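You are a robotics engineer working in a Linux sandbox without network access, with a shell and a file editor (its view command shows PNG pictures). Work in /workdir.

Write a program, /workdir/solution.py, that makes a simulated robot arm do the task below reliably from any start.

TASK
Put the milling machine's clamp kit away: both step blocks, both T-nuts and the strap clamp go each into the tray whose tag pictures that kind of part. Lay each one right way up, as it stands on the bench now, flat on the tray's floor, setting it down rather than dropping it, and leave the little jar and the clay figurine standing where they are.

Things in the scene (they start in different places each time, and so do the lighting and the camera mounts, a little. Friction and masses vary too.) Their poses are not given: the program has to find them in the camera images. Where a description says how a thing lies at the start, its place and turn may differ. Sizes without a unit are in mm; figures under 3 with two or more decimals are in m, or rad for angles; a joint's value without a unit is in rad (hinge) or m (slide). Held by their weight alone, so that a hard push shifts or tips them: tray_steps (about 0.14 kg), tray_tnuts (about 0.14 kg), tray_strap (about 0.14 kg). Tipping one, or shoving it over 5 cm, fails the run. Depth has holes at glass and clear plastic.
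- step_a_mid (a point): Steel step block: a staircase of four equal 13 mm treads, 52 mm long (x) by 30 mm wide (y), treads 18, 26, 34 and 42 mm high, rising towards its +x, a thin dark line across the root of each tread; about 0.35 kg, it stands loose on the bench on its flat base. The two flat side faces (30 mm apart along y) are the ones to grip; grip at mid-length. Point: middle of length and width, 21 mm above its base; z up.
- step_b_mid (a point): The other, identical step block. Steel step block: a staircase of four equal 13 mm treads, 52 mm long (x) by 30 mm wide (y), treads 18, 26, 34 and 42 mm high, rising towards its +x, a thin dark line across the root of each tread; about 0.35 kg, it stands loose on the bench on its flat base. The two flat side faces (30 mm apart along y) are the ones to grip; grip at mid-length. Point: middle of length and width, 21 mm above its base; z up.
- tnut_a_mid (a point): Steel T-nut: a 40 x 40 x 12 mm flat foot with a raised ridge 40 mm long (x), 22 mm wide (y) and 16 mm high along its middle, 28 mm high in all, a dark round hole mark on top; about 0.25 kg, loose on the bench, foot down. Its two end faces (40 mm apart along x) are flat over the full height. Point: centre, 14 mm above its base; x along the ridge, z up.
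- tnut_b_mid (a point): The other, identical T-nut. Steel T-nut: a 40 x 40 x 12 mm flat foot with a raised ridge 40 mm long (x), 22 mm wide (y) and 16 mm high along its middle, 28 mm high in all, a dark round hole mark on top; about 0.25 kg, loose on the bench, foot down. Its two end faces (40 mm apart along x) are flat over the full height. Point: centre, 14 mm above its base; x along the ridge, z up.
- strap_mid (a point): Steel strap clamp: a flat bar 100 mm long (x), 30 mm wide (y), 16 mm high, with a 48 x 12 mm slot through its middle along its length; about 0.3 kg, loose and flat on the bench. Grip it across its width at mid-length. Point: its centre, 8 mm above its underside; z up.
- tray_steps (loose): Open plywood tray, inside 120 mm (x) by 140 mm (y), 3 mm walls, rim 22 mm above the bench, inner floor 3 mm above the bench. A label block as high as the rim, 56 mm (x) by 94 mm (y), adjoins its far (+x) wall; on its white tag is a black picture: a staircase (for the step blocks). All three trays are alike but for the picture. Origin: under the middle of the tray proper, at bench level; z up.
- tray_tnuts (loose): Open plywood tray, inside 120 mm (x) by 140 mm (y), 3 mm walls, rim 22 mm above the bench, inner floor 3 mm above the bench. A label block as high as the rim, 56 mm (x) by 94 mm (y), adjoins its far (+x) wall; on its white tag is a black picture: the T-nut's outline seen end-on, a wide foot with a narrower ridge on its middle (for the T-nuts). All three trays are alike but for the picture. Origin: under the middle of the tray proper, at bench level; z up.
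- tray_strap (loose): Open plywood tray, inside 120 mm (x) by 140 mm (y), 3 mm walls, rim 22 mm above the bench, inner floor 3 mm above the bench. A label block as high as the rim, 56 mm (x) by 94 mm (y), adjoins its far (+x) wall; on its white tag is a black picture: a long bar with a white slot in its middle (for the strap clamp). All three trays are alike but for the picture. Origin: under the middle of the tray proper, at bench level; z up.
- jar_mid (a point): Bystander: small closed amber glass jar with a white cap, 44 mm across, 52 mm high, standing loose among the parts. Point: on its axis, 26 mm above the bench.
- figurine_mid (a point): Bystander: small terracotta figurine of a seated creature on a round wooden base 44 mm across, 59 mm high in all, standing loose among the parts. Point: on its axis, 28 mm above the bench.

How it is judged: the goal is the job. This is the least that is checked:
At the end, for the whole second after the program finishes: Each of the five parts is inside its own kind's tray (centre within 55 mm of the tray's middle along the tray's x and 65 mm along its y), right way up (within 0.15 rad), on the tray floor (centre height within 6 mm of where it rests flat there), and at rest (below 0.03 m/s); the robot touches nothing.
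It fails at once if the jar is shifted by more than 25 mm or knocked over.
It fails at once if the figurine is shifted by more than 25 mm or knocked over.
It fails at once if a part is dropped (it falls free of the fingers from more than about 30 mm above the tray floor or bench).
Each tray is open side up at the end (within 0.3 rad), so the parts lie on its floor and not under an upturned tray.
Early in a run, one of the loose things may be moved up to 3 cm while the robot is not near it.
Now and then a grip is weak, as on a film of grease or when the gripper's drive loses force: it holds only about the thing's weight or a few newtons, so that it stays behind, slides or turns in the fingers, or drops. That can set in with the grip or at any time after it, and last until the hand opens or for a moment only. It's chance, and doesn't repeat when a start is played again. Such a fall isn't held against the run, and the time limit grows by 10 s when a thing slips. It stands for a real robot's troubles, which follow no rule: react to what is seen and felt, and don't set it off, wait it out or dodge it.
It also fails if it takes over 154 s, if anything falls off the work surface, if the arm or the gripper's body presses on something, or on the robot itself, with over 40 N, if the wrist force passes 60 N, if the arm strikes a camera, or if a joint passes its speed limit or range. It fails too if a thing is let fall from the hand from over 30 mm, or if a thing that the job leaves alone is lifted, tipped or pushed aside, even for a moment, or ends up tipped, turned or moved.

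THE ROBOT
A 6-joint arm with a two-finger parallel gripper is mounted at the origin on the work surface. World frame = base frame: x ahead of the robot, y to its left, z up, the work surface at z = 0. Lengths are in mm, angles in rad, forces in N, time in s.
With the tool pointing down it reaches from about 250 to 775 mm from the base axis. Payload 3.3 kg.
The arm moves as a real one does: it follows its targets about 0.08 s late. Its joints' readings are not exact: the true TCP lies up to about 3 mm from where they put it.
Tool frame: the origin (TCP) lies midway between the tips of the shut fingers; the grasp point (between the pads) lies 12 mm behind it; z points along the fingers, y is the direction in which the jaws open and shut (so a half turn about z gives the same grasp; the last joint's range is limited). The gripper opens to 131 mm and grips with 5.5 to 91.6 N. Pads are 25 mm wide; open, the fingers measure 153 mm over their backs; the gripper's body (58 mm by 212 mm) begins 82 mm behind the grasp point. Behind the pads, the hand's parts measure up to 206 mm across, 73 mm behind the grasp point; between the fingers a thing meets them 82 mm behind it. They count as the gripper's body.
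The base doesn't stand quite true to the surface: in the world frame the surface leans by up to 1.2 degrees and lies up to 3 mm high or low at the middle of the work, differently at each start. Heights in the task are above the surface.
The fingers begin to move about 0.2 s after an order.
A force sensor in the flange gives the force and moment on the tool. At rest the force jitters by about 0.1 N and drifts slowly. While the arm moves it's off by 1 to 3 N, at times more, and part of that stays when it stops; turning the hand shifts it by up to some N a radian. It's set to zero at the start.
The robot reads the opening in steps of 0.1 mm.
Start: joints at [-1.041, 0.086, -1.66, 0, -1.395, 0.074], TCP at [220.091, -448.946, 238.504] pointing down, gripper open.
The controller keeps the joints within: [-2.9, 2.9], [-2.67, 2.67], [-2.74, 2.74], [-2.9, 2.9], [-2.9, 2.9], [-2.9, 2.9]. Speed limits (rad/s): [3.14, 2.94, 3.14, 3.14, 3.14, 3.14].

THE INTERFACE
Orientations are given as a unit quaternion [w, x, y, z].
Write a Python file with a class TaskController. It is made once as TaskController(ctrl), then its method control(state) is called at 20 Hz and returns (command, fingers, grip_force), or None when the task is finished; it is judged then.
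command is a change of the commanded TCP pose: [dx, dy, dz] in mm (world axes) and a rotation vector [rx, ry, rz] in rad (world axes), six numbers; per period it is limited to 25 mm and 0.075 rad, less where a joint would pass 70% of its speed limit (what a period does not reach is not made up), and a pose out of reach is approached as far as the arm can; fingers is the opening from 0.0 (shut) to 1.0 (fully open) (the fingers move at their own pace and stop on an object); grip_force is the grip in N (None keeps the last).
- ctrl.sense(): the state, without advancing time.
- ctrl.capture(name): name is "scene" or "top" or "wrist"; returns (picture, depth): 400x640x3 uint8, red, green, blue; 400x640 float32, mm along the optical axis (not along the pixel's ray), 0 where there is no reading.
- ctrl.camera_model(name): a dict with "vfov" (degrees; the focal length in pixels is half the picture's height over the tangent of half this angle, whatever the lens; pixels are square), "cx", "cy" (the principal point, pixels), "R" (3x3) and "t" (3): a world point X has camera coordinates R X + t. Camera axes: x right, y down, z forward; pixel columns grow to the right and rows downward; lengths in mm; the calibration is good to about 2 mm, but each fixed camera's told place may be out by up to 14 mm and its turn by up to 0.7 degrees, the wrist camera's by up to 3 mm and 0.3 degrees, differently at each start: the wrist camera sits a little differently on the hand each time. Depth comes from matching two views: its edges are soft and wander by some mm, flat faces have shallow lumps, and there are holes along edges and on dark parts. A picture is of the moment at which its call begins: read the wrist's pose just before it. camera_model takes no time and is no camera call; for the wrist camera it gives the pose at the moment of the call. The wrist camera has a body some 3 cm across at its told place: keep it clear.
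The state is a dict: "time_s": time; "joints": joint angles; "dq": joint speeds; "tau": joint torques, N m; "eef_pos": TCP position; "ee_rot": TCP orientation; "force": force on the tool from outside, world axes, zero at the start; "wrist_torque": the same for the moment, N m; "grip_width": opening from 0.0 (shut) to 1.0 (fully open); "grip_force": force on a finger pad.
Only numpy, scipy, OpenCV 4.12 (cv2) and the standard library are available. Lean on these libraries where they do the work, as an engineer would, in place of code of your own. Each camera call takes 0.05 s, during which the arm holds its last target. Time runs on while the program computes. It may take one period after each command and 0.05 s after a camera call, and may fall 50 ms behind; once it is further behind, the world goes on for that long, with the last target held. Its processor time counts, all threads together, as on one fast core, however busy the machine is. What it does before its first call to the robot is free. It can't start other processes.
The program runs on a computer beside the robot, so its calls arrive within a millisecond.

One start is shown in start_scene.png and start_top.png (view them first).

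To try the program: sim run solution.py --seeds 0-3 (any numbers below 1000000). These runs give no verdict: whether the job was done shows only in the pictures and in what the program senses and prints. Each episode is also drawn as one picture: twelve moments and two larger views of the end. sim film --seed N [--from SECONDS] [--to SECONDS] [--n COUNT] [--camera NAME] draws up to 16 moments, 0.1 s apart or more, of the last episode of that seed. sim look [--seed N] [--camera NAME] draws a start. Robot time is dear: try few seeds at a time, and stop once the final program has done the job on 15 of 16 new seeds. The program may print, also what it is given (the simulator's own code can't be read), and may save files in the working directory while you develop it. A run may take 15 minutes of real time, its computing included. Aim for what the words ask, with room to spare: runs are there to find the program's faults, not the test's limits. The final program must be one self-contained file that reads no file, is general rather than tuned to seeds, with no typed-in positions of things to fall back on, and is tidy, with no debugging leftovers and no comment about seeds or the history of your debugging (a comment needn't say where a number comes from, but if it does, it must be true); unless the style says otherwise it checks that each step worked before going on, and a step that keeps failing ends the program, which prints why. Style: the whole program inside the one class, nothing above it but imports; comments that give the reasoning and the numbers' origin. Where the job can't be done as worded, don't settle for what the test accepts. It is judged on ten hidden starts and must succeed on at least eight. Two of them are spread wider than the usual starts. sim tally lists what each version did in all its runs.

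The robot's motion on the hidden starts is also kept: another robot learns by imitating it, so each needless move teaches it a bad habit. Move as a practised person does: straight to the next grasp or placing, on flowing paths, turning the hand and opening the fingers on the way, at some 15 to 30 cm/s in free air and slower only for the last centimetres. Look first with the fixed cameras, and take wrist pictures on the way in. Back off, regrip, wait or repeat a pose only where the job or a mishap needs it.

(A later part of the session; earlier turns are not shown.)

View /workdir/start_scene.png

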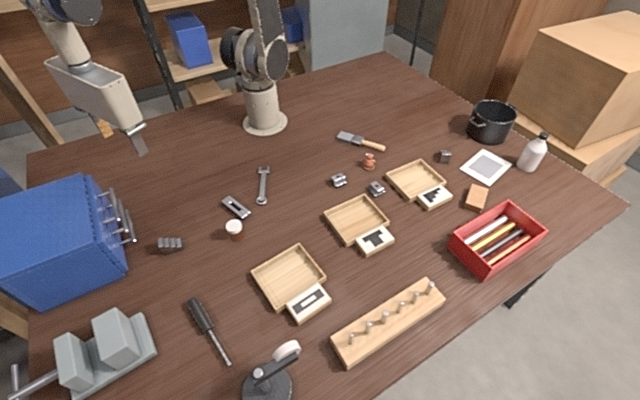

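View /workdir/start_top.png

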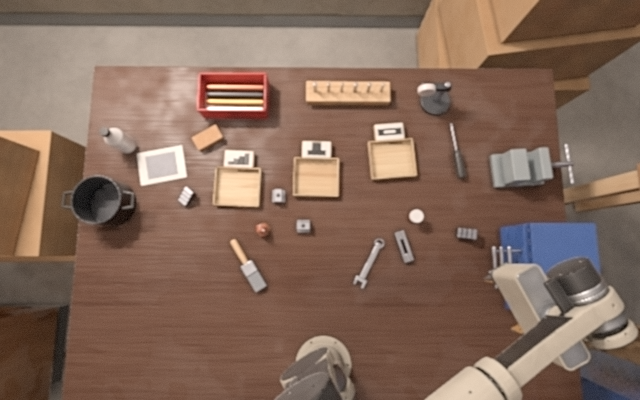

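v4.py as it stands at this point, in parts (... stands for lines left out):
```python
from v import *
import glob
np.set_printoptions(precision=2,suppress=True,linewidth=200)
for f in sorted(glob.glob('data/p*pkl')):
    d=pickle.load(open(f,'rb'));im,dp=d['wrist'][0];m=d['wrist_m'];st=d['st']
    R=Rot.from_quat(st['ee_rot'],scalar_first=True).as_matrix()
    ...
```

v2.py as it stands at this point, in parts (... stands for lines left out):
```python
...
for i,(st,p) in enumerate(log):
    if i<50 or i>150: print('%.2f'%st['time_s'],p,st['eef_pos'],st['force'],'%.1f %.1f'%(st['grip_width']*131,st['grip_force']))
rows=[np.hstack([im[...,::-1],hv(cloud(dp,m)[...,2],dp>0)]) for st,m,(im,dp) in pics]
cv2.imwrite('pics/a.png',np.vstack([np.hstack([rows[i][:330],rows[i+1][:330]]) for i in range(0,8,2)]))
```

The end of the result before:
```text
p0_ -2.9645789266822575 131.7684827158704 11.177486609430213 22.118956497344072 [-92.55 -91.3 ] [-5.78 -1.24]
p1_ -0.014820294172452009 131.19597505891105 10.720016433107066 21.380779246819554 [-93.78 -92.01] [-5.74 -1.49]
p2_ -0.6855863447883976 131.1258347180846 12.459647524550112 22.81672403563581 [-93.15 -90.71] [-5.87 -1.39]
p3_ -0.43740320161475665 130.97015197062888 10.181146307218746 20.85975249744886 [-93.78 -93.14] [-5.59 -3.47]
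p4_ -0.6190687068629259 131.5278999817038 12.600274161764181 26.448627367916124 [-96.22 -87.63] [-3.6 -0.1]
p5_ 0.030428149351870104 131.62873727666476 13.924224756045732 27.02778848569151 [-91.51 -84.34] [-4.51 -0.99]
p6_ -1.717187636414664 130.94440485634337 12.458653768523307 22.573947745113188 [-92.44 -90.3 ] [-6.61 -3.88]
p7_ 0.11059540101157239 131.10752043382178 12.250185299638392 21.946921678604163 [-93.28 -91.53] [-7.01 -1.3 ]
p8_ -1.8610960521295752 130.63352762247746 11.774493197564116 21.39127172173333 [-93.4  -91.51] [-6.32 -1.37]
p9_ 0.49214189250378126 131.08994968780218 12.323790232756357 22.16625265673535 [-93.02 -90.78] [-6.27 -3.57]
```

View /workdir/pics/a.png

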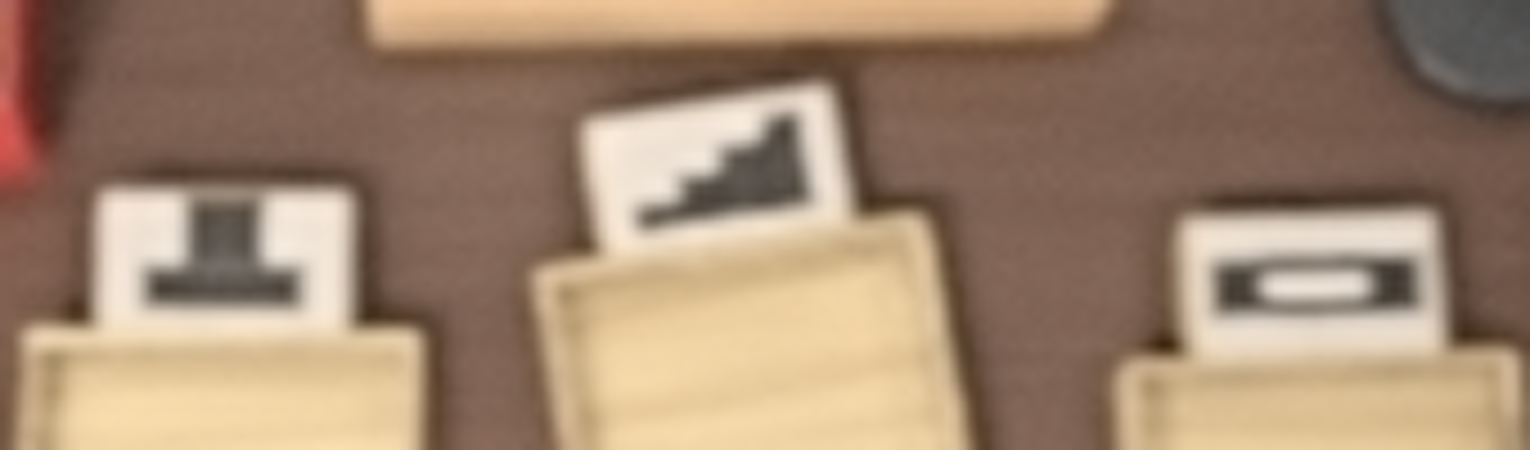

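```bash
cd /workdir; cat > solution.py <<'E'
import itertools
from collections import deque
from types import SimpleNamespace

import cv2
import numpy as np
from scipy.optimize import least_squares, linear_sum_assignment
from scipy.spatial import ConvexHull
from scipy.spatial.transform import Rotation


class TaskController:
    """Puts the clamp kit away, each part into the tray whose tag pictures it.

    The top camera finds the trays and parts. Wrist pictures, taken on the way
    in, give the exact poses: box models are fitted to the measured heights.
    The job is one generator, and each yield is one control period.

    Poses are in the bench frame: the world, levelled so that the bench is z = 0.
    A hand pose is [x, y, z, heading, pitch]: the TCP, the direction of the tool's
    x axis, and a tilt about the jaw axis that only a tipped part calls for.
    Units are mm, rad, N and s.
    """

    # Things as boxes (x0, y0, z0, x1, y1, z1), sized as in the task description,
    # with the origin under their middle.
    SHAPES = {
        "step": [(-26, -15, 0, 26, 15, 18), (-13, -15, 0, 26, 15, 26),
                 (0, -15, 0, 26, 15, 34), (13, -15, 0, 26, 15, 42)],
        "tnut": [(-20, -20, 0, 20, 20, 12), (-20, -11, 0, 20, 11, 28)],
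        "strap": [(-50, -15, 0, 50, -6, 16), (-50, 6, 0, 50, 15, 16),
                  (-50, -15, 0, -24, 15, 16), (24, -15, 0, 50, 15, 16)],
        "tray": [(-63, -73, 0, -60, 73, 22), (60, -73, 0, 63, 73, 22),
                 (-63, -73, 0, 63, -70, 22), (-63, 70, 0, 63, 73, 22),
                 (63, -47, 0, 119, 47, 22)],
    }
    COUNTS = {"step": 2, "tnut": 2, "strap": 1}
    TRAY_FLOOR = 3.0
    # The tags' pictures as black rectangles (x0, y0, x1, y1) about the middle of
    # the label block, measured in the top camera's image.
    TAGS = {
        "step": [(-17, -31, -8, 31), (-17, -31, 0, 15), (-17, -31, 9, 0), (-17, -31, 17, -15)],
        "tnut": [(-19, -28, -6, 28), (-19, -13, 20, 13)],
        "strap": [(-10, -37, -6, 37), (6, -37, 10, 37), (-10, -37, 10, -21), (-10, 21, 10, 37)],
    }
    # Grips, the preferred one first: the part's axis along the jaws, its width
    # there, and the TCP in the part's frame. The TCP lies under the centre of mass
    # (4 mm towards a step block's high end), so weight does not twist the part,
    # and keeps the tips off the bench despite the wrist camera's 3 mm error.
    # The other grips serve a hemmed-in or toppled part.
    GRIPS = {
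        "step": [(1, 30, (4, 0, 8)), (0, 52, (0, 0, 7))],
        "tnut": [(0, 40, (0, 0, 7)), (1, 22, (0, 0, 16)), (1, 40, (0, 0, 6))],
        "strap": [(1, 30, (0, 0, 5.5)), (0, 100, (0, 0, 5.5))],
    }

    FULL_OPENING = 131.0
    # A part weighs under 4 N. The arm is stiff (about 37 N/mm, measured), so the
    # grip is eased for setting down: the pads then slide before forces build up.
    CARRY_FORCE, EASED_FORCE = 22.0, 10.0
    RELEASE_GAP = 8.0        # each side; the arm strays some 4 mm as it starts to rise
    CRUISE, VERTICAL, CLOSE_IN, TOUCH = 260.0, 160.0, 70.0, 12.0   # speeds
    TURN_RATE = 1.2          # under the interface's 1.5 rad/s
    MAX_PITCH = 0.85         # twice this rights a part that lies on its side
    MAX_TWIST = 2.6          # heading against azimuth; the last joint ends at 2.9
    REACH = (270.0, 765.0)   # just inside the stated 250 to 775
    PERIOD = 0.05
    MAX_TRIES = 6            # per part; righting one takes up to three

    # Height maps: 3 mm cells (about one top-camera pixel) over the arm's reach.
    CELL, CORNER, CELLS = 3.0, np.array([-60.0, -780.0]), (330, 520)
    MID_BENCH = np.array([450.0, 0.0, 0.0])
    PLANAR = np.eye(6)[[0, 1, 5]]    # freedoms of a fit, as (shift, turn) directions

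    def __init__(self, ctrl):
        cv2.setNumThreads(1)
        self.ctrl = ctrl
        self.models = {kind: self.build_model(kind) for kind in self.SHAPES}
        self.parts, self.trays, self.spares = [], {}, []
        self.bench = np.zeros(3)       # height at MID_BENCH, slopes along x and y
        self.camera_slip = 0.0         # the wrist camera's error along the jaws
        self.top_errors = {}           # per thing: its wrist position less its top one
        self.far_map = np.zeros(self.CELLS, np.float32)            # from the top camera
        self.near_map = np.full(self.CELLS, np.nan, np.float32)    # from the wrist
        self.opening, self.force = self.FULL_OPENING, self.CARRY_FORCE
        self.held = None
        self.path = deque()
        # Averaging the last 0.4 s of a point that runs along straight lines rounds
        # the corners and bounds the acceleration, however the path is replanned.
        self.smoothing = np.convolve(np.ones(6) / 6, np.ones(3) / 3)
        self.job = self.run()

    def control(self, state):
        self.state = state
        try:
            next(self.job)
        except StopIteration:
            return None
        except RuntimeError as reason:
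            print(f"Stopped at {state['time_s']:.1f} s: {reason}")
            return None
        return self.next_command(), self.opening / self.FULL_OPENING, self.force

    # ------------------------------------------------------------------ the job

    def run(self):
        self.calibrate_wrist()
        self.survey()
        self.start_motion()
        while not all(part.stowed for part in self.parts):
            part = self.next_part()
            part.tries += 1
            if part.tries > self.MAX_TRIES:
                yield from self.withdraw()
                raise RuntimeError(f"gave up on a {part.kind}: {part.trouble}")
            part.trouble = yield from self.pick(part)
            if self.held:
                part.trouble = yield from self.put(part)
            if part.trouble:
                print(f"{self.state['time_s']:.1f} s, {part.kind}: {part.trouble}")
        yield from self.withdraw()
        print("All five parts were seen lying flat in their trays.")

    def next_part(self):
        """A part in trouble comes first, else the start of the shortest round."""
        todo = [part for part in self.parts if not part.stowed]
        ready = [part for part in todo if not part.hemmed_in]
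        if not ready:
            return min(todo, key=lambda part: part.tries)
        for part in ready:
            if part.trouble:
                return part

        def empty_travel(order):
            starts = [self.lead[:2]] + [self.trays[part.kind].p[:2] for part in order]
            return sum(np.linalg.norm(part.p[:2] - xy) for part, xy in zip(order, starts))

        return min(itertools.permutations(ready), key=empty_travel)[0]

    def pick(self, part):
        """Go to the part, look at it and grip it. Returns what went wrong, if anything."""
        grasp = self.grasps(part, self.GRIPS[part.kind][:1])[0] if not part.lost else None
        if not self.top_errors:
            # Until the top camera's error is known, the aim may be 3 cm out, so an
            # early picture corrects it while the hand is still on its way.
            self.fly(grasp.pose, grasp.opening, above=40)
            while self.path and not self.in_sight(part):
                yield
            if (yield from self.look_for(part)):
                grasp = self.grasps(part, self.GRIPS[part.kind][:1])[0]
        if part.lost:
            # Keep the heading, and go high enough for a wide view.
            gate = self.fly(np.r_[part.p[:2], 0, self.lead[3], 0], self.FULL_OPENING, above=80)
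            self.path.pop()
            yield from self.finish_path()
        else:
            gate = self.fly(grasp.pose, grasp.opening, above=40)
            yield from self.come_over(gate)
        if not (yield from self.look_for(part)):
            self.search_on(part)
            return "not found where it was expected"
        if self.is_stowed(part) and self.leaves_room(part):
            part.stowed = True
            return None

        grasp = self.best_grasp(part)
        part.hemmed_in = grasp is None
        if part.hemmed_in:
            return "no room for the fingers"
        self.descend(grasp.pose, gate, grasp.opening, [(14, self.VERTICAL), (0, self.CLOSE_IN)])
        self.force = self.CARRY_FORCE
        free = self.state["force"]
        while self.path:
            yield
            if self.state["force"][2] - free[2] > 12:
                self.halt()
                return "the fingers met something on the way down"

        # The fingers start 0.2 s after the order, just as the hand settles.
        yield from self.wait(0.1)
        self.opening = 0.0
        yield from self.wait(0.3)
        yield from self.fingers_still()
        if abs(self.width() - grasp.width) > 4:
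            yield from self.open_to(grasp.opening)
            part.lost = True
            return "the grip missed"
        hand = self.hand_rotation(grasp.pose)
        self.held = SimpleNamespace(kind=part.kind, width=self.width(), R=hand.T @ part.R,
                                    p=hand.T @ (part.p - grasp.pose[:3]))
        self.erase(self.near_map, part.kind, part.R, part.p)
        return None

    def put(self, part):
        """Carry the held part to its tray and set it down. Returns what went wrong, if anything."""
        tray = self.trays[part.kind]
        spot = self.choose_spot(part)
        gate = self.fly(spot, above=25)
        yield from self.come_over(gate)
        if self.slipped():
            return self.lose(part)

        # One picture shows both how the part sits in the fingers and where the tray is.
        view = self.picture("wrist")
        in_hand = self.check_load(view)
        yield
        if not in_hand:
            return self.lose(part)
        self.chart(view)
        if np.linalg.norm(spot[:2] - tray.p[:2]) < 90 and not self.locate_tray(view, tray):
            # The load may hide too much of the tray: look again from higher up.
            self.steer([(gate + [0, 0, 90, 0, 0], self.VERTICAL)])
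            yield from self.finish_path()
            view = self.picture("wrist")
            if not self.check_load(view):
                return self.lose(part)
            self.chart(view)
            if not self.locate_tray(view, tray):
                raise RuntimeError(f"the {part.kind} tray is not where it was")
        yield
        spot = self.choose_spot(part)
        # The floor's height is known to about 1 mm; the last stretch is felt out.
        self.descend(spot, gate, None, [(18, self.VERTICAL), (3, self.CLOSE_IN), (-5, self.TOUCH)])
        touched = yield from self.touch_down(spot)
        if self.slipped():
            return self.lose(part)

        tcp, hand = self.hand_pose(self.state)
        part.R, part.p = hand @ self.held.R, tcp + hand @ self.held.p
        width, self.held = self.held.width, None
        yield from self.open_to(width + 2 * self.RELEASE_GAP)
        view = self.picture("wrist")
        self.steer([(self.lead + [0, 0, 35, 0, 0], self.VERTICAL)])
        yield
        fit = self.fit(view, part.kind, part.R, part.p, np.eye(6))
        yield
        self.chart(view)
        if fit.good:
            part.R, part.p = fit.R, fit.p
        part.stowed = fit.good and self.is_stowed(part)
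        part.lost = not part.stowed
        if part.stowed:
            return None
        return "not yet flat in its tray" if touched else "no floor felt under it"

    def touch_down(self, spot):
        """Follow the descent until the floor takes the part's weight."""
        forces = deque(maxlen=5)
        for _ in self.finish_path():
            yield
            height = self.hand_pose(self.state)[0][2] - spot[2]
            if height < 45:
                self.force = self.EASED_FORCE
            forces.append(self.state["force"][2])
            # The sensor is off by up to 3 N at speed, but quiet at a creep.
            if forces[-1] - np.median(forces) > (2.5 if height < 3 else 7):
                self.halt()
                return True
            if self.slipped():
                break
        return False

    def lose(self, part):
        """The part has left the fingers: slow down, and expect it under the hand."""
        part.p = np.r_[self.hand_pose(self.state)[0][:2], 0]
        part.lost, self.held = True, None
        self.path.clear()
        return "slipped from the fingers"

    def search_on(self, part):
        """Decide where to look next for a part that a wrist picture did not show."""
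        spare = next((s for s in self.spares if s.kind == part.kind), None)
        if part.lost and part.top is not None and spare:
            # Never seen from close by: the top camera may have mistaken something for it.
            self.spares = [s for s in self.spares if s is not spare]
            part.R, part.p, part.top = spare.R, spare.p + self.top_error(), spare.p
        elif part.lost:
            # The hand hides what lies behind it, so step back, then to the sides.
            angle = self.lead[3] + np.pi + 2.1 * part.misses
            part.p = part.p + (100 + 40 * part.misses) * np.array([np.cos(angle), np.sin(angle), 0])
            part.misses += 1
        part.lost = True

    def withdraw(self):
        self.steer([(np.r_[self.lead[:2], max(self.lead[2], 100), self.lead[3], 0], self.VERTICAL)])
        yield from self.finish_path()

    def is_stowed(self, part):
        tray = self.trays[part.kind]
        corners = (self.corners(part.kind, part.R, part.p) - tray.p) @ tray.R
        return bool(part.R[2, 2] > np.cos(0.1) and abs(part.p[2] - self.TRAY_FLOOR) < 3
                    and (np.abs(corners[:, :2]) < [63, 73]).all())

    def leaves_room(self, part):
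        """A part that fell into its tray may stay, unless it blocks the way for its twin."""
        tray = self.trays[part.kind]
        if all(p.stowed for p in self.parts if p.kind == part.kind and p is not part):
            return True
        across = ((self.corners(part.kind, part.R, part.p) - tray.p) @ tray.R)[:, 1]
        return across.min() > 0 or across.max() < 0

    # ------------------------------------------------------ grasps and placings

    def grasps(self, part, grips):
        """Hand poses for the given grips, the one that needs the least turning first."""
        found = []
        for rank, (axis, width, point) in enumerate(grips):
            jaw = part.R[:, axis]
            if abs(jaw[2]) > 0.45:
                continue
            for half_turns in range(-3, 4):
                heading = np.arctan2(jaw[1], jaw[0]) + np.pi * (half_turns + 0.5)
                pose = np.r_[part.p + part.R @ point, heading, 0]
                if not self.within_reach(pose):
                    continue
                tilt = self.tilt(self.hand_rotation(pose).T @ part.R)
                if abs(tilt) > 0.6:
                    # Toppled: grip it near its middle with the hand leaning, and lean
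                    # the other way to put it down. 14 mm keeps the tips' corners clear.
                    pose[:3] = part.p + part.R @ [point[0], 0, 13]
                    pose[2] = max(pose[2], 14 + self.corners(part.kind, part.R, part.p)[:, 2].min())
                    pose[4] = np.clip(tilt / 2, -self.MAX_PITCH, self.MAX_PITCH)
                tray = self.trays[part.kind]
                onward = min(abs(h - heading) for h in self.tray_headings(tray, tray.p, 0.5))
                found.append(SimpleNamespace(
                    pose=pose, width=width, opening=width + 24.0,
                    cost=3 * rank + abs(heading - self.lead[3]) + onward))
        if not found and len(grips) == 1:
            return self.grasps(part, self.GRIPS[part.kind])
        if not found:
            raise RuntimeError(f"a {part.kind} lies out of reach")
        return sorted(found, key=lambda grasp: grasp.cost)

    def best_grasp(self, part):
        """The cheapest grasp with room for the hand, narrowed or shifted if need be."""
        heights = self.height_map()
        self.erase(heights, part.kind, part.R, part.p)
        points = self.map_points(heights, 4.5)
        points = points[np.linalg.norm(points[:, :2] - part.p[:2], axis=1) < 220]
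        best, least = None, np.inf
        for grasp in self.grasps(part, self.GRIPS[part.kind]):
            hand = self.hand_rotation(grasp.pose)
            along = np.array([np.cos(grasp.pose[3]), np.sin(grasp.pose[3]), 0, 0, 0])
            in_way = points[points[:, 2] > grasp.pose[2] - 1 - 12.5 * abs(np.sin(grasp.pose[4]))]
            for gap, shift in itertools.product((12, 8, 5), (0, -6, 6)):
                cost = grasp.cost + 0.08 * (12 - gap) + 0.1 * abs(shift)
                if cost >= least:
                    continue
                pose, opening = grasp.pose + shift * along, grasp.width + 2 * gap
                room = self.room(in_way, pose[None, :3], hand, self.hand_boxes(opening))[0]
                cost += 0.4 * max(0, 7 - room)
                if room > 1 and cost < least:
                    best, least = SimpleNamespace(pose=pose, width=grasp.width, opening=opening), cost
        return best

    def choose_spot(self, part):
        """The hand pose at which the held part touches down.

        Parts lie with the jaws along the tray's x: a pair side by side, 34 mm either
        side of the middle, which spaces them evenly. A part that one lean of the hand
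        cannot right, or that has no room in the tray so, goes on the bench first.
        """
        tray, held = self.trays[part.kind], self.held
        tilt = self.tilt(held.R)
        pitch = np.clip(tilt, -self.MAX_PITCH, self.MAX_PITCH) if abs(tilt) > 0.06 else 0.0
        heights = self.height_map()
        if abs(tilt - pitch) < 0.5:
            # The maps count only well inside the walls; the walls come from the model.
            seen = self.map_points(self.near_map, 10)
            seen = seen[(np.abs((seen - tray.p) @ tray.R)[:, :2] < [46, 56]).all(axis=1)]
            mates = [p for p in self.parts if p.stowed and p.kind == part.kind]
            points = np.vstack([seen[::2], self.models["tray"].outline @ tray.R.T + tray.p]
                               + [self.models[p.kind].outline @ p.R.T + p.p for p in mates])
            grid = np.array(list(itertools.product(range(-24, 25, 8), range(-42, 43, 4), [0])), float)
            grid = np.vstack([grid, [0, 0, 0]])
            slot = 34 if self.COUNTS[part.kind] == 2 else 0
            costs = 0.1 * np.hypot(grid[:, 0], np.abs(grid[:, 1]) - slot)
            places = grid @ tray.R.T + tray.p + [0, 0, self.TRAY_FLOOR]
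            for half_turn in (0.5, 0.0):
                heading = min(self.tray_headings(tray, tray.p, half_turn),
                              key=lambda h: abs(h - self.lead[3]))
                spot = self.roomiest(places, costs, heading, pitch, points)
                if spot is not None:
                    return spot
        grid = np.array(list(itertools.product(range(-200, 201, 25), repeat=2)), float)
        places = np.c_[grid + self.lead[:2], np.zeros(len(grid))]
        for other in self.trays.values():
            places = places[(np.abs((places - other.p) @ other.R)[:, :2] > [80, 90]).any(axis=1)]
        points = self.map_points(heights, 4.5, pool=3)
        points = points[np.linalg.norm(points[:, :2] - self.lead[:2], axis=1) < 420]
        spot = self.roomiest(places, 0.05 * np.linalg.norm(places[:, :2] - self.lead[:2], axis=1),
                             self.lead[3], pitch, points, enough=20)
        if spot is None:
            raise RuntimeError(f"no room to set the {part.kind} down")
        return spot

    def roomiest(self, places, costs, heading, pitch, points, enough=8):
        """Of the places for the held part's middle, the best with room for it and the hand."""
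        hand = self.hand_rotation([0, 0, 0, heading, pitch])
        corners = self.corners(self.held.kind, hand @ self.held.R, hand @ self.held.p)
        middle = (corners.min(axis=0) + corners.max(axis=0)) / 2
        height = max(-corners[:, 2].min(), 2 + 12.5 * abs(np.sin(pitch)))
        tcps = places + [-middle[0], -middle[1], height]
        level = self.hand_rotation([0, 0, 0, heading, 0])
        flat = corners @ level
        column = np.array([[np.r_[flat.min(axis=0)[:2], -300], np.r_[flat.max(axis=0)[:2], 300]]])
        boxes = self.hand_boxes(self.held.width + 2 * self.RELEASE_GAP)
        room = np.minimum(self.room(points, tcps, level, column), self.room(points, tcps, hand, boxes))
        # Between equal places, take the nearer.
        costs = (costs + np.maximum(0, enough - room)
                 + 0.002 * np.linalg.norm(tcps[:, :2] - self.lead[:2], axis=1))
        costs[(room < 3) | ~self.within_reach(np.c_[tcps, np.full(len(tcps), heading)])] = np.inf
        best = np.argmin(costs)
        return np.r_[tcps[best], heading, pitch] if np.isfinite(costs[best]) else None

    def tray_headings(self, tray, p, half_turn):
        """Headings square to the tray that the last joint allows at p."""
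        headings = np.arctan2(tray.R[1, 0], tray.R[0, 0]) + np.pi * (np.arange(-2, 3) + half_turn)
        return headings[np.abs(headings - np.arctan2(p[1], p[0])) < self.MAX_TWIST]

    def within_reach(self, poses):
        x, y, heading = poses[..., 0], poses[..., 1], poses[..., 3]
        radius = np.hypot(x, y)
        return ((radius > self.REACH[0]) & (radius < self.REACH[1])
                & (np.abs(heading - np.arctan2(y, x)) < self.MAX_TWIST))

    @staticmethod
    def tilt(R):
        """The hand pitch that would stand a part upright, given its rotation in the hand."""
        return np.arctan2(R[0, 2], -R[2, 2])

    @staticmethod
    def hand_boxes(opening):
        """Fingers, body and camera in the tool frame, each drawn out towards the arm.

        Sizes are the robot description's. The camera's place is from its model. The
        body and camera get 6 mm more, as tall things are seen only from afar.
        """
        inner, outer = opening / 2, opening / 2 + 11
        return np.array([(-12.5, inner, -400, 12.5, outer, 6), (-12.5, -outer, -400, 12.5, -inner, 6),
                         (-35, -112, -400, 35, 112, -79), (0, -45, -400, 105, 3, -160)]).reshape(-1, 2, 3)

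    @staticmethod
    def room(points, origins, R, boxes):
        """For each origin, the least distance from the points to the boxes placed there."""
        if not len(points):
            return np.full(len(origins), np.inf)
        if R[2, 2] > -0.95:
            # A leaning hand also sweeps the space above itself on its way down.
            points = np.vstack([points - [0, 0, drop] for drop in (0, 20, 40)])
        local = ((points @ R).T[:, None] - (origins @ R).T[..., None]).astype(np.float32)
        least = np.inf
        for low, high in boxes.astype(np.float32)[..., None, None]:
            outside = np.maximum(np.maximum(low - local, local - high), 0)
            least = np.minimum(least, (outside ** 2).sum(axis=0).min(axis=1))
        return np.sqrt(least)

    # ------------------------------------------------------------------- paths

    def fly(self, target, opening=None, above=0.0):
        """Plan an arc to the gate: the lowest pose over the target that clears all around it.

        The arc ends `above` higher than the gate and comes down onto it, which leaves
        time for a picture. A load is taken round tall things, where that is not much
        longer, so that it cannot fall on the jar or the figurine. Returns the gate.
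        """
        start = self.lead.copy()
        points = self.map_points(self.height_map(), 26, pool=4)
        span = target - start
        length = np.linalg.norm(span[:2])
        points = points[np.linalg.norm(points[:, :2] - (start + span / 2)[:2], axis=1) < length / 2 + 260]
        share = np.linspace(0, 1, 13)
        side = np.array([-span[1], span[0], 0, 0, 0]) / max(length, 1)
        width = max(self.width(), opening or 0)
        best, least = None, np.inf
        for bow in (0, 40, -40, 80, -80) if self.held and length > 120 else (0,):
            poses = start + np.outer(share, span) + np.outer(bow * np.sin(np.pi * share), side)
            if bow and not self.within_reach(poses[1:-1]).all():
                continue
            poses[:, 2], overflown = self.headroom(poses, points, width)
            cost = np.linalg.norm(np.diff(poses[:, :2], axis=0), axis=1).sum() + 150 * overflown
            if cost < least:
                best, least = poses, cost
        gate = best[-1].copy()
        best[0, 2] = max(best[0, 2], start[2])
        best[-1, 2] += above
        # The upper hull of the needed heights: no dips between obstacles.
        hull = ConvexHull(np.vstack([np.c_[share, best[:, 2]], [[0, -1], [1, -1]]])).vertices
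        hull = np.sort(hull[hull < len(share)])
        best[:, 2] = np.interp(share, share[hull], best[hull, 2])
        self.steer([(best[0], self.VERTICAL, opening)] + [(pose, self.CRUISE) for pose in best[1:]]
                   + [(gate, 0.7 * self.VERTICAL)])
        return gate

    def headroom(self, poses, points, opening):
        """The least safe TCP height at each pose, and whether a load passes over anything tall."""
        margin = 38.0      # sideways: a thing may have been moved 30 mm since it was seen
        clear = 18.0       # upward: covers the rounding of the path's corners
        dx, dy = (points[None, :, :2] - poses[:, None, :2]).transpose(2, 0, 1)
        cos, sin = np.cos(poses[:, 3:4]), np.sin(poses[:, 3:4])
        x, y, h = np.abs(dx * cos + dy * sin), np.abs(dy * cos - dx * sin), points[:, 2]
        lean = np.abs(np.sin(poses[:, 4:5]))
        half_x, hang = 12.5, 12.5 * lean
        if self.held:
            corners = self.corners(self.held.kind, self.held.R, self.held.p)
            half_x = np.abs(corners[:, 0]).max()
            hang = corners[:, 2].max() + half_x * lean
        beside = np.maximum(x - half_x - 50 * lean, y - opening / 2 - 11)
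        need = np.where(beside < margin, h + hang, 0)
        need = np.maximum(need, np.where((x < 29 + margin + 90 * lean) & (y < 106 + margin),
                                         h - 85 + 70 * lean, 0))
        need = np.maximum(need, np.where((x < 105 + margin + 110 * lean) & (y < 45 + margin),
                                         h - 165 + 160 * lean, 0))
        # At least over the trays' rims, and with an empty hand over any part.
        lowest = 26 + hang[:, 0] if self.held else 42
        overflown = ((beside < 15) & (h > 46))[1:-1].any()
        return np.maximum(need.max(axis=1, initial=0), lowest) + clear, overflown

    def descend(self, target, gate, opening, stages):
        """Go down onto the target in stages of (height above it, speed)."""
        off = target - gate
        if np.linalg.norm(off[:2]) > 20 or np.abs(off[3:]).max() > 0.3:
            self.fly(target, opening)
        else:
            # Small corrections are made above the gate, so the rest is straight down.
            self.opening = self.opening if opening is None else opening
            over = np.r_[target[:2], min(gate[2], self.lead[2]), target[3:]]
            self.steer([(over, self.VERTICAL)])
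        for height, speed in stages:
            self.path.append((target + [0, 0, height, 0, 0], speed))

    def come_over(self, gate):
        """Fly on until the hand is nearly over the gate, or the load is lost."""
        for _ in self.finish_path():
            near = np.linalg.norm(self.hand_pose(self.state)[0][:2] - gate[:2]) < 45
            if (near and len(self.path) <= 1) or self.slipped():
                return
            yield

    # ------------------------------------------------------------------ motion

    def start_motion(self):
        tcp, hand = self.hand_pose(self.state)
        self.lead = np.r_[tcp, np.arctan2(hand[1, 0], hand[0, 0]), 0]
        self.sent = (self.state["eef_pos"].copy(), self.tool_rotation(self.state))
        first = np.r_[self.state["eef_pos"], self.lead[3:], 0, 0]
        self.trail = deque([first] * len(self.smoothing), maxlen=len(self.smoothing))

    def steer(self, waypoints):
        """Replace the path by waypoints (pose, speed[, opening to take on from there])."""
        self.path = deque(waypoints)

    def halt(self):
        """Stop where the hand is now, which also takes the push off a contact."""
        self.path.clear()
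        self.lead[:3] = self.hand_pose(self.state)[0]
        here = np.r_[self.state["eef_pos"], self.trail[-1][3:]]
        self.trail.extend([here] * len(self.trail))

    def next_command(self):
        """Move the lead point one period along the path and command its smoothed trail."""
        left = self.PERIOD
        while self.path and left > 0:
            pose, speed, *opening = self.path[0]
            step = pose - self.lead
            needed = max(np.linalg.norm(step[:3]) / speed, abs(step[3]) / self.TURN_RATE,
                         2 * abs(step[4]) / self.TURN_RATE, 1e-9)
            self.lead = self.lead + step * min(1, left / needed)
            if needed <= left:
                self.path.popleft()
                if opening and opening[0] is not None:
                    self.opening = opening[0]
            left -= needed
        R, t = self.bench_frame(self.bench)
        self.trail.append(np.r_[R @ self.lead[:3] + t, self.lead[3:], self.bench[1:]])
        smooth = self.smoothing @ np.array(self.trail)
        p, R = smooth[:3], self.bench_frame(np.r_[0, smooth[5:]])[0] @ self.hand_rotation(smooth)
        command = np.r_[p - self.sent[0], Rotation.from_matrix(R @ self.sent[1].T).as_rotvec()]
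        self.sent = (p, R)
        return command

    def wait(self, seconds):
        for _ in range(round(seconds / self.PERIOD)):
            yield

    def finish_path(self):
        while self.path:
            yield
        yield from self.wait(0.35)

    def fingers_still(self):
        for _ in range(30):
            before = self.width()
            yield
            if abs(self.width() - before) < 0.3:
                return

    def open_to(self, opening):
        self.opening, self.force = opening, self.CARRY_FORCE
        for _ in range(40):
            yield
            if self.width() > opening - 5:
                return
        raise RuntimeError("the fingers do not open")

    def width(self):
        return self.state["grip_width"] * self.FULL_OPENING

    def slipped(self):
        """The fingers are ordered shut, so they close further as soon as the load is gone."""
        return self.held is not None and self.width() < self.held.width - 5

    # ------------------------------------------------------------------ frames

    def bench_frame(self, plane):
        """R and t that take bench coordinates to the world."""
        R = Rotation.from_rotvec([plane[2], -plane[1], 0]).as_matrix()
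        return R, self.MID_BENCH + [0, 0, plane[0]] - R @ self.MID_BENCH

    def hand_pose(self, state):
        R, t = self.bench_frame(self.bench)
        return (state["eef_pos"] - t) @ R, R.T @ self.tool_rotation(state)

    @staticmethod
    def tool_rotation(state):
        return Rotation.from_quat(np.roll(state["ee_rot"], -1)).as_matrix()

    @staticmethod
    def hand_rotation(pose):
        return Rotation.from_euler("ZXY", [pose[3], np.pi, pose[4]]).as_matrix()

    # ------------------------------------------------------------------ models

    def build_model(self, kind):
        """Boxes, outline and height templates of one kind of thing."""
        boxes = np.array(self.SHAPES[kind], np.float32).reshape(-1, 2, 3)
        corners = np.array([c for box in boxes for c in itertools.product(*box.T)], float)
        hull = ConvexHull(corners)
        outline = []
        for (x0, y0, _), (x1, y1, z) in boxes:
            ring = np.array([(x0, y0, z), (x1, y0, z), (x1, y1, z), (x0, y1, z), (x0, y0, z)])
            for a, b in zip(ring, ring[1:]):
                outline.extend(np.linspace(a, b, int(np.linalg.norm(b - a) / 12) + 1, endpoint=False))
        model = SimpleNamespace(boxes=boxes, corners=corners[hull.vertices], outline=np.array(outline))
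        # A tray's label is on its far side; only the step block differs after a half turn.
        yaws = {"tray": np.arange(-1, 1.01, 0.1), "step": np.arange(24) * np.pi / 12}.get(
            kind, np.arange(12) * np.pi / 12)
        model.upright = [self.template(model, Rotation.from_rotvec([0, 0, yaw])) for yaw in yaws]
        model.toppled = []
        if kind != "tray":
            # A fallen part rests on a face of its hull. The strap's top looks like its underside.
            for normal in np.unique(hull.equations[:, :3].round(4) + 0.0, axis=0):
                if normal[2] > -0.99 and not (kind == "strap" and normal[2] > 0.99):
                    lay = Rotation.align_vectors([[0, 0, -1]], [normal])[0]
                    model.toppled.append([
                        self.template(model, Rotation.from_rotvec([0, 0, yaw]) * lay)
                        for yaw in np.arange(18) * np.pi / 9])
        return model

    def template(self, model, rotation):
        """The height map of a thing lying so, and a mask that takes in a rim of bare bench."""
        R = rotation.as_matrix()
        corners = model.corners @ R.T
        p = -np.r_[(corners.min(axis=0) + corners.max(axis=0))[:2] / 2, corners[:, 2].min()]
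        half = (np.abs(corners + p).max(axis=0)[:2] / self.CELL).astype(int) + 4
        x, y = np.meshgrid(*[(np.arange(-3 * n - 1, 3 * n + 2)) * self.CELL / 3 for n in half], indexing="ij")
        eyes = np.stack([x.ravel(), y.ravel(), np.full(x.size, 200.0)])
        fine = self.render(model.boxes, R, p, eyes, np.array([[0], [0], [-1.0]])).reshape(x.shape)
        heights = cv2.GaussianBlur(fine, (0, 0), 2)[1::3, 1::3].copy()
        mask = cv2.dilate((heights > 3).astype(np.float32), np.ones((5, 5), np.uint8))
        return SimpleNamespace(R=R, p=p, heights=heights, mask=mask)

    @staticmethod
    def render(boxes, R, p, eyes, rays):
        """The height at which each ray (3 x N, falling 1 per unit) meets the boxes, or 0."""
        start = (R.T @ (eyes - p[:, None])).astype(np.float32)
        slowness = 1 / (R.T.astype(np.float32) @ rays.astype(np.float32) + np.float32(1e-9))
        low, high = (boxes[:, 0, :, None] - start) * slowness, (boxes[:, 1, :, None] - start) * slowness
        enter, leave = np.minimum(low, high).max(axis=1), np.maximum(low, high).min(axis=1)
        first = np.where(enter < leave, enter, np.inf).min(axis=0)
        return np.maximum(eyes[2] - first, 0).astype(np.float32)

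    def corners(self, kind, R, p):
        return self.models[kind].corners @ R.T + p

    # ---------------------------------------------------------------- pictures

    def point_cloud(self, name, frames, shrink):
        """Colours and world points of a camera, averaged over frames and blocks of pixels."""
        state, camera = self.ctrl.sense(), self.ctrl.camera_model(name)
        shots = [self.ctrl.capture(name) for _ in range(frames)]
        rows, cols = shots[0][1].shape
        size = (cols // shrink, rows // shrink)
        total, count = (cv2.resize(image, size, interpolation=cv2.INTER_AREA) for image in (
            sum(depth for _, depth in shots), sum((depth > 0).astype(np.float32) for _, depth in shots)))
        depth = total / np.where(count > 0.4, count, np.float32(np.nan))
        focal = rows / 2 / np.tan(np.radians(camera["vfov"]) / 2) / shrink
        cx, cy = ((camera[key] + 0.5) / shrink - 0.5 for key in ("cx", "cy"))
        K = np.array([[focal, 0, cx], [0, focal, cy], [0, 0, 1]])
        v, u = np.indices(depth.shape, np.float32)
        to_ray = np.asarray(camera["R"]).T @ np.linalg.inv(K)
        eye = -np.asarray(camera["R"]).T @ camera["t"]
        if name == "wrist":
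            eye = eye - self.camera_slip * self.tool_rotation(state)[:, 1]
        points = self.transform(cv2.merge([u * depth, v * depth, depth]), to_ray, eye)
        colour = cv2.resize(shots[0][0], size, interpolation=cv2.INTER_AREA)
        return SimpleNamespace(state=state, colour=colour, points=points, eye=eye, to_ray=to_ray)

    @staticmethod
    def transform(points, R, t):
        return cv2.transform(points, np.c_[R, t])

    def calibrate_wrist(self):
        """The open pads lie evenly about the TCP, which shows the camera's sideways error."""
        view = self.point_cloud("wrist", 1, 1)
        hand = self.tool_rotation(view.state)
        x, y, z = cv2.split(self.transform(view.points, hand.T, -hand.T @ view.state["eef_pos"]))
        pads = (np.abs(x) < 6) & (z < -10) & (z > -45) & (np.abs(np.abs(y) - self.width() / 2) < 6)
        left, right = y[pads & (y > 0)], y[pads & (y < 0)]
        if min(len(left), len(right)) > 50:
            self.camera_slip = (np.median(left) + np.median(right)) / 2
        self.bench = self.fit_plane(view.points, (25, 10, 4, 2))

    def fit_plane(self, points, bands, plane=None):
        """The bench's plane, from the points in ever narrower bands about it."""
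        plane = self.bench if plane is None else plane
        points = points[::4, ::4].reshape(-1, 3).astype(float)
        points = points[np.isfinite(points[:, 2])]
        for tray in self.trays.values():
            # A tray's floor is near enough to the bench to pull the plane up.
            points = points[(np.abs((points - tray.p) @ tray.R)[:, :2] > [72, 82]).any(axis=1)]
        A = np.c_[np.ones(len(points)), points[:, :2] - self.MID_BENCH[:2]]
        for band in bands:
            near = np.abs(A @ plane - points[:, 2]) < band
            if near.sum() > 200:
                plane = np.linalg.lstsq(A[near], points[near, 2], rcond=None)[0]
        return plane

    def picture(self, name):
        """A view in the bench frame: heights per pixel, blank where the robot shows."""
        wrist = name == "wrist"
        view = self.point_cloud(name, 1, 2) if wrist else self.point_cloud(name, 4, 1)
        tcp, hand = view.state["eef_pos"], self.tool_rotation(view.state)
        if wrist:
            # Things close to the hand are measured against the latest, local plane.
            plane = self.bench = self.fit_plane(view.points, (10, 4, 2, 1.2))
            x, y, z = cv2.split(np.abs(self.transform(view.points, hand.T, -hand.T @ tcp + [0, 0, -200])))
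            inner = view.state["grip_width"] * self.FULL_OPENING / 2
            robot = (x < 16) & (y > inner - 1.5) & (y < inner + 15) & (z > 197)
            robot |= (x < 35) & (y < 115) & (z > 265)
            view.blur, spread = 1.0, 5
        else:
            x, y, z = cv2.split(view.points)
            work = np.where(((x > 150) & (x < 800) & (np.abs(y) < 550))[..., None], view.points, np.nan)
            plane = self.fit_plane(work, (40, 15, 8, 5), np.zeros(3))
            # The arm is all that is higher than the fingertips, and its base.
            robot = (z > tcp[2] - 25) | (np.hypot(x, y) < 130)
            view.blur, spread = 1.2, 9
        R, t = self.bench_frame(plane)
        view.points = self.transform(view.points, R.T, -R.T @ t)
        view.eye, view.to_ray = (view.eye - t) @ R, R.T @ view.to_ray
        view.heights = view.points[..., 2].copy()
        view.heights[cv2.dilate(robot.astype(np.uint8), np.ones((spread, spread), np.uint8)) > 0] = np.nan
        return view

    @staticmethod
    def project(view, points):
        pixels = (points - view.eye) @ np.linalg.inv(view.to_ray).T
        return pixels[:, :2] / pixels[:, 2:]

    def in_sight(self, part):
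        """Whether the part is well inside the wrist picture, clear of the hand (rows over 230)."""
        camera = self.ctrl.camera_model("wrist")
        x, y, z = camera["R"] @ part.p + camera["t"]
        return z < 420 and abs(x / z) < 0.55 and -0.3 < y / z < 0.05

    # -------------------------------------------------------------------- maps

    def grid(self, view, steepest=np.inf):
        """The view's heights seen from straight above; blank where it shows nothing."""
        slope = np.hypot(cv2.Sobel(view.heights, -1, 1, 0, ksize=1), cv2.Sobel(view.heights, -1, 0, 1, ksize=1))
        i, j = ((view.points[..., k] - np.float32(self.CORNER[k])) / self.CELL + 0.5 for k in (0, 1))
        use = ((view.heights > -15) & ~(slope > 2 * steepest)
               & (i >= 0) & (i < self.CELLS[0]) & (j >= 0) & (j < self.CELLS[1]))
        cells = np.full(self.CELLS, -99, np.float32)
        np.maximum.at(cells.reshape(-1), i[use].astype(int) * self.CELLS[1] + j[use].astype(int), view.heights[use])
        cells[cells == -99] = np.nan
        return cells

    def chart(self, view):
        """Enter a wrist view in the map.

        Steep pixels are left out: soft edges smear things over the bench behind them.
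        The narrow shadows this leaves count as free, as anything tall would show there.
        """
        view.grid = self.grid(view, steepest=3)
        seen = cv2.morphologyEx(np.isfinite(view.grid).astype(np.uint8), cv2.MORPH_CLOSE, np.ones((7, 7), np.uint8))
        np.copyto(self.near_map, np.nan_to_num(view.grid), where=seen > 0)

    def top_error(self):
        return np.median(list(self.top_errors.values()), axis=0) if self.top_errors else np.zeros(3)

    def height_map(self):
        """The wrist's heights where it has looked, else the top camera's.

        The tops of tall things often lie outside a wrist picture, so these always stay.
        """
        far = np.roll(self.far_map, np.round(self.top_error()[:2] / self.CELL).astype(int), axis=(0, 1))
        return np.where(np.isnan(self.near_map) | (far > 75), np.fmax(far, self.near_map), self.near_map)

    def map_points(self, heights, above, pool=1):
        """The cells higher than `above` as points, thinned to the highest of pool x pool."""
        if pool > 1:
            heights = cv2.dilate(heights, np.ones((pool, pool), np.uint8))[::pool, ::pool]
        i, j = np.nonzero(heights > above)
        return np.c_[self.CORNER + self.CELL * pool * np.c_[i, j], heights[i, j]]

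    def erase(self, heights, kind, R, p, rim=5):
        """Take a part out of a map, with its soft edge."""
        cells = (self.corners(kind, R, p)[:, :2] - self.CORNER) / self.CELL
        outline = cv2.convexHull(np.round(16 * cells[:, ::-1]).astype(np.int32))
        cv2.fillConvexPoly(heights, outline, 0, shift=4)
        cv2.polylines(heights, [outline], True, 0, thickness=int(2 * rim / self.CELL), shift=4)

    # ----------------------------------------------------------- finding things

    def match(self, grid, templates, centre, reach, count=1, avoid=()):
        """The poses near `centre` where a template fits the height grid best.

        The cost is the squared difference over the seen cells, as a share of the
        template's own squared heights: 0 is a perfect fit and 1 is bare bench.
        """
        pad = max(max(t.heights.shape) for t in templates) // 2 + 1
        middle = np.round((centre[:2] - self.CORNER) / self.CELL).astype(int)
        n = np.ceil(np.broadcast_to(reach, 2) / self.CELL).astype(int)
        crop = cv2.warpAffine(grid, np.c_[np.eye(2), (n + pad - middle)[::-1]], tuple(2 * (n + pad)[::-1] + 1),
                              flags=cv2.INTER_NEAREST, borderValue=np.nan)
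        seen = np.isfinite(crop).astype(np.float32)
        heights = np.clip(np.nan_to_num(crop), 0, 70)
        costs = []
        for t in templates:
            a, b = pad - np.array(t.heights.shape) // 2
            product, energy, weight = (
                cv2.matchTemplate(image[a:-a, b:-b], kernel, cv2.TM_CCORR)
                for image, kernel in ((heights, t.heights), (heights ** 2, t.mask), (seen, t.heights ** 2)))
            prior = 0.1 * (t.heights ** 2).sum()     # a mostly unseen fit is a poor one
            costs.append((energy - 2 * product + weight + prior) / (weight + prior))
        which, cost = np.argmin(costs, axis=0), np.min(costs, axis=0)
        xy = (np.indices(cost.shape).transpose(1, 2, 0) + middle - n) * self.CELL + self.CORNER
        for p in avoid:
            cost[np.linalg.norm(xy - p[:2], axis=2) < 22] = np.inf
        found = []
        for _ in range(count):
            cell = np.unravel_index(np.argmin(cost), cost.shape)
            t = templates[which[cell]]
            found.append((t.R, t.p + np.r_[xy[cell], 0]))
            cost[np.linalg.norm(xy - xy[cell], axis=2) < 1.3 * pad * self.CELL] = np.inf
        return found

    def fit(self, view, kind, R, p, freedoms, floor=3.5, border=9):
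        """Refine a pose by rendering the model into the view and comparing heights.

        Heights under `floor` are ignored. The rendering is softened as the depth's edges are.
        """
        model = self.models[kind]
        corners = self.corners(kind, R, p)
        pixel = (view.eye[2] - corners[:, 2].max()) * np.linalg.norm(view.to_ray[:, 0])    # in mm
        pixels = self.project(view, corners)
        step = (2.2 if kind == "tray" else 1.5) / pixel
        u, v = np.meshgrid(*[np.arange(low - border / pixel, high + border / pixel, step, dtype=np.float32)
                             for low, high in zip(pixels.min(axis=0), pixels.max(axis=0))])
        measured = cv2.remap(view.heights, u, v, cv2.INTER_LINEAR, borderValue=np.nan)
        seen = np.isfinite(measured)
        result = SimpleNamespace(kind=kind, R=R, p=p, misfit=np.inf, good=False)
        if seen.sum() < 50:
            return result
        measured = np.maximum(np.nan_to_num(measured), floor)
        rays = view.to_ray @ np.stack([u.ravel(), v.ravel(), np.ones(u.size)])
        rays = (rays / -rays[2]).astype(np.float32)
        pivot, lever = corners.mean(axis=0), np.ptp(corners, axis=0).max() / 2

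        def pose(x):
            move = x @ freedoms
            turn = cv2.Rodrigues(move[3:] / lever)[0]
            return turn @ R, turn @ (p - pivot) + pivot + move[:3]

        def drawn(x):
            image = self.render(model.boxes, *pose(x), view.eye[:, None], rays).reshape(u.shape)
            return np.maximum(cv2.GaussianBlur(image, (0, 0), max(view.blur / step, 0.8)), floor)

        def slopes(x):
            # The rendering is stepped, so difference it over a whole millimetre or more.
            here = drawn(x)
            return np.stack([(drawn(x + nudge) - here)[seen] for nudge in np.eye(len(x))], axis=1)

        x = least_squares(lambda x: (drawn(x) - measured)[seen], np.zeros(len(freedoms)), slopes,
                          loss="soft_l1", f_scale=2, x_scale=5, max_nfev=8, ftol=5e-3).x
        image = drawn(x)
        body = image > floor + 2
        around = (cv2.dilate(body.astype(np.uint8), np.ones((5, 5), np.uint8)) > 0) & seen
        result.R, result.p = pose(x)
        result.shown = (body & seen).sum() / max(body.sum(), 1)
        if result.shown > 0.2:
            result.misfit = np.abs(image - measured)[around].sum() / (image - floor)[around].sum()
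            red, _, blue = np.median(cv2.remap(view.colour, u, v, cv2.INTER_LINEAR)[body & seen], axis=0)
            result.redness = (red - blue) / (red + blue + 1)
            result.good = result.misfit < (0.6 if kind == "tray" else 0.3)
        return result

    def survey(self):
        """Find the trays and the parts with the top camera."""
        view = self.picture("top")
        grid = self.grid(view)
        middle, reach = np.array([500.0, 0]), (290, 620)
        trays = [self.fit(view, "tray", R, p, self.PLANAR)
                 for R, p in self.match(grid, self.models["tray"].upright, middle, reach, count=5)]
        trays = sorted(trays, key=lambda tray: tray.misfit)[:3]
        scores = np.array([self.read_tag(view, tray) for tray in trays])
        for i, j in zip(*linear_sum_assignment(scores, maximize=True)):
            kind = list(self.TAGS)[j]
            if scores[i, j] < 0.4:
                raise RuntimeError(f"no tray with the {kind} tag is to be seen")
            self.trays[kind] = SimpleNamespace(R=trays[i].R, p=trays[i].p, top=trays[i].p)

        # The best fits are the parts; steel is grey, unlike the figurine and the wood.
        fits = [self.fit(view, kind, R, p, self.PLANAR) for kind, count in self.COUNTS.items()
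                for R, p in self.match(grid, self.models[kind].upright, middle, reach, count=count + 4)]
        fits = [fit for fit in fits if fit.misfit < 0.5 and fit.redness < 0.2]
        for fit in sorted(fits, key=lambda fit: fit.misfit):
            if any(np.linalg.norm(fit.p - part.p) < 35 for part in self.parts):
                continue
            if sum(part.kind == fit.kind for part in self.parts) == self.COUNTS[fit.kind]:
                self.spares.append(fit)
                continue
            self.parts.append(SimpleNamespace(
                kind=fit.kind, R=fit.R, p=fit.p, top=fit.p, stowed=False, lost=False,
                hemmed_in=False, trouble=None, tries=0, misses=0))
        if len(self.parts) < sum(self.COUNTS.values()):
            raise RuntimeError(f"only these parts are to be seen: {[part.kind for part in self.parts]}")
        # This camera's noise reaches some 8 mm; the cells it skips are filled from their neighbours.
        grid = np.nan_to_num(grid)
        self.far_map = cv2.morphologyEx(np.where(grid > 12, grid, 0), cv2.MORPH_CLOSE, np.ones((3, 3), np.uint8))

    def read_tag(self, view, tray):
        """How well the tray's tag correlates with each of the pictures."""
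        x, y = np.mgrid[-30:31, -49:50]
        label = np.c_[x.ravel() + 91, y.ravel(), np.full(x.size, 22)]
        pixels = self.project(view, label @ tray.R.T + tray.p).reshape(*x.shape, 2).astype(np.float32)
        darkness = 255 - cv2.remap(view.colour[..., 1], pixels, None, cv2.INTER_LINEAR).astype(np.float32)
        scores = []
        for rectangles in self.TAGS.values():
            black = np.any([(x >= x0) & (x <= x1) & (y >= y0) & (y <= y1) for x0, y0, x1, y1 in rectangles], axis=0)
            drawing = cv2.GaussianBlur(black.astype(np.float32), (0, 0), 2)[6:-6, 6:-6]
            scores.append(cv2.matchTemplate(darkness, drawing, cv2.TM_CCOEFF_NORMED).max())
        return scores

    def look_for(self, part):
        """Take a wrist picture and update the part's pose from it. Returns whether it was found."""
        view = self.picture("wrist")
        self.chart(view)
        yield
        model = self.models[part.kind]
        others = [other.p for other in self.parts if other is not part]
        if part.lost:
            # After a fall it may lie any way up, or lean on something. Upright wins a tie.
            fits = [self.fit(view, part.kind, R, p, np.eye(6)) for templates in [model.upright] + model.toppled
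                    for R, p in self.match(view.grid, templates, part.p, 110, avoid=others)]
            fit = min(fits, key=lambda fit: fit.misfit + 0.03 * (fit.R[2, 2] < 0.8) + (not fit.good or fit.redness > 0.2))
            for tray in self.trays.values():
                if np.linalg.norm(tray.p - fit.p) < 150:
                    self.locate_tray(view, tray)
        else:
            # It may have been moved 30 mm, and the top camera may be as far out again.
            (R, p), = self.match(view.grid, model.upright, part.p, 42 if self.top_errors else 60, avoid=others)
            fit = self.fit(view, part.kind, R, p, self.PLANAR)
        if not fit.good or fit.shown < 0.5 or fit.redness > 0.2:
            return False
        if part.top is not None:
            self.erase(self.far_map, part.kind, part.R, part.top, rim=9)
        part.R, part.p, part.lost, part.misses = fit.R, fit.p, False, 0
        self.note_top_error(part)
        return True

    def locate_tray(self, view, tray):
        """Update the tray's pose from a wrist view. Returns whether it was found."""
        templates = sorted(self.models["tray"].upright, key=lambda t: -t.R[:, 0] @ tray.R[:, 0])[:5]
        centre = tray.p - tray.R @ templates[0].R.T @ templates[0].p
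        (R, p), = self.match(view.grid, templates, centre, 45)
        fit = self.fit(view, "tray", R, p, self.PLANAR)
        if fit.good:
            for part in self.parts:
                if part.stowed and self.trays[part.kind] is tray:
                    turn = fit.R @ tray.R.T
                    part.R, part.p = turn @ part.R, turn @ (part.p - tray.p) + fit.p
            tray.R, tray.p = fit.R, fit.p
            self.note_top_error(tray)
        return fit.good

    def note_top_error(self, thing):
        """A thing's first wrist sighting also corrects the things only seen from the top."""
        if thing.top is None:
            return
        self.top_errors[id(thing)], thing.top = (thing.p - thing.top) * [1, 1, 0], None
        for other in self.parts + list(self.trays.values()):
            if other.top is not None:
                other.p = other.top + self.top_error()

    def check_load(self, view):
        """See whether the load has slid or turned in the fingers, and blank it in the view.

        Returns whether it is still there.
        """
        held = self.held
        tcp, hand = self.hand_pose(view.state)
        R, p = hand @ held.R, tcp + hand @ held.p
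        freedoms = np.vstack([np.c_[hand.T, np.zeros((3, 3))], np.r_[0, 0, 0, hand[:, 1]]])
        floor = max(self.corners(held.kind, R, p)[:, 2].min() - 16, 25)
        fit = self.fit(view, held.kind, R, p, freedoms, floor)
        if fit.misfit > 0.12:
            turns = [Rotation.from_rotvec(angle * hand[:, 1]).as_matrix() for angle in (0, -0.6, 0.6, -1.2, 1.2)]
            fit = min([fit] + [self.fit(view, held.kind, turn @ R, turn @ (p - tcp) + tcp + 8 * hand[:, 2],
                                        freedoms, floor, border=20) for turn in turns], key=lambda fit: fit.misfit)
        if fit.good:
            seen_R, seen_p = hand.T @ fit.R, hand.T @ (fit.p - tcp)
            if np.linalg.norm((seen_p - held.p)[[0, 2]]) > 2 or abs(self.tilt(seen_R) - self.tilt(held.R)) > 0.06:
                held.R, held.p = seen_R, seen_p
        outline = self.project(view, self.corners(held.kind, hand @ held.R, tcp + hand @ held.p))
        outline = cv2.convexHull(np.round(outline).astype(np.int32))
        cv2.fillConvexPoly(view.heights, outline, np.nan)
        cv2.polylines(view.heights, [outline], True, np.nan, thickness=9)
        return not self.slipped() and (fit.good or self.state["grip_force"] > 2)
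E
cat > off.py <<'E'
from v import *
import glob,time,importlib,solution
np.set_printoptions(precision=1,suppress=True,linewidth=200)
class C:
    def __init__(s,d): s.d=d; s.k=0
    def sense(s): return s.d['st']
    def camera_model(s,n): return s.d[n+'_m']
    def capture(s,n): s.k+=1; return s.d[n][s.k%len(s.d[n])]
class T(solution.TaskController):
    def fit(s,*a,**k):
        t=time.process_time();r=super().fit(*a,**k); r.dt=time.process_time()-t; s.fits.append(r); return r
    def read_tag(s,*a):
        r=super().read_tag(*a); print('  tag',np.array(r)*100); return r
def show(r): return '%s %s %.0f m%.2f r%.2f s%.2f %dms'%(r.kind,r.p,np.degrees(np.arctan2(r.R[1,0],r.R[0,0])),r.misfit,getattr(r,'redness',9),getattr(r,'shown',0),r.dt*1e3)
if __name__=='__main__':
  ims=[]
  for f in sorted(glob.glob('data/p*pkl')):
    d=pickle.load(open(f,'rb'));t=time.process_time();c=T(C(d));c.fits=[];c.state=d['st'];t1=time.process_time()
    c.calibrate_wrist()
    try:c.survey()
    except RuntimeError as e: print(e)
    print(f,t1-t,time.process_time()-t1)
    for k in c.SHAPES: print('  ',k,' | '.join('%.2f/%.2f'%(r.misfit,getattr(r,'redness',9)) for r in sorted(c.fits,key=lambda r:r.misfit) if r.kind==k))
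    v=c.picture('top');im=cv2.resize(v.colour[...,::-1],None,fx=2,fy=2)
    for k,p in [(p.kind,p) for p in c.parts]+[('tray',t) for t in c.trays.values()]:
        px=c.project(v,c.corners(k,p.R,p.p))*2+.5;cv2.polylines(im,[cv2.convexHull(px.astype(np.int32))],True,{'step':(0,255,0),'tnut':(255,255,0),'strap':(0,0,255),'tray':(255,0,255)}[k])
    for k,t in c.trays.items(): cv2.putText(im,k,tuple((c.project(v,t.p[None])[0]*2).astype(int)-[20,0]),0,.6,0,2)
    ims.append(im[200:580,300:1000])
  cv2.imwrite('pics/a.png',np.vstack([np.hstack(ims[i:i+3]) for i in (0,3,6)]))
E
OMP_NUM_THREADS=1 python3 off.py
```

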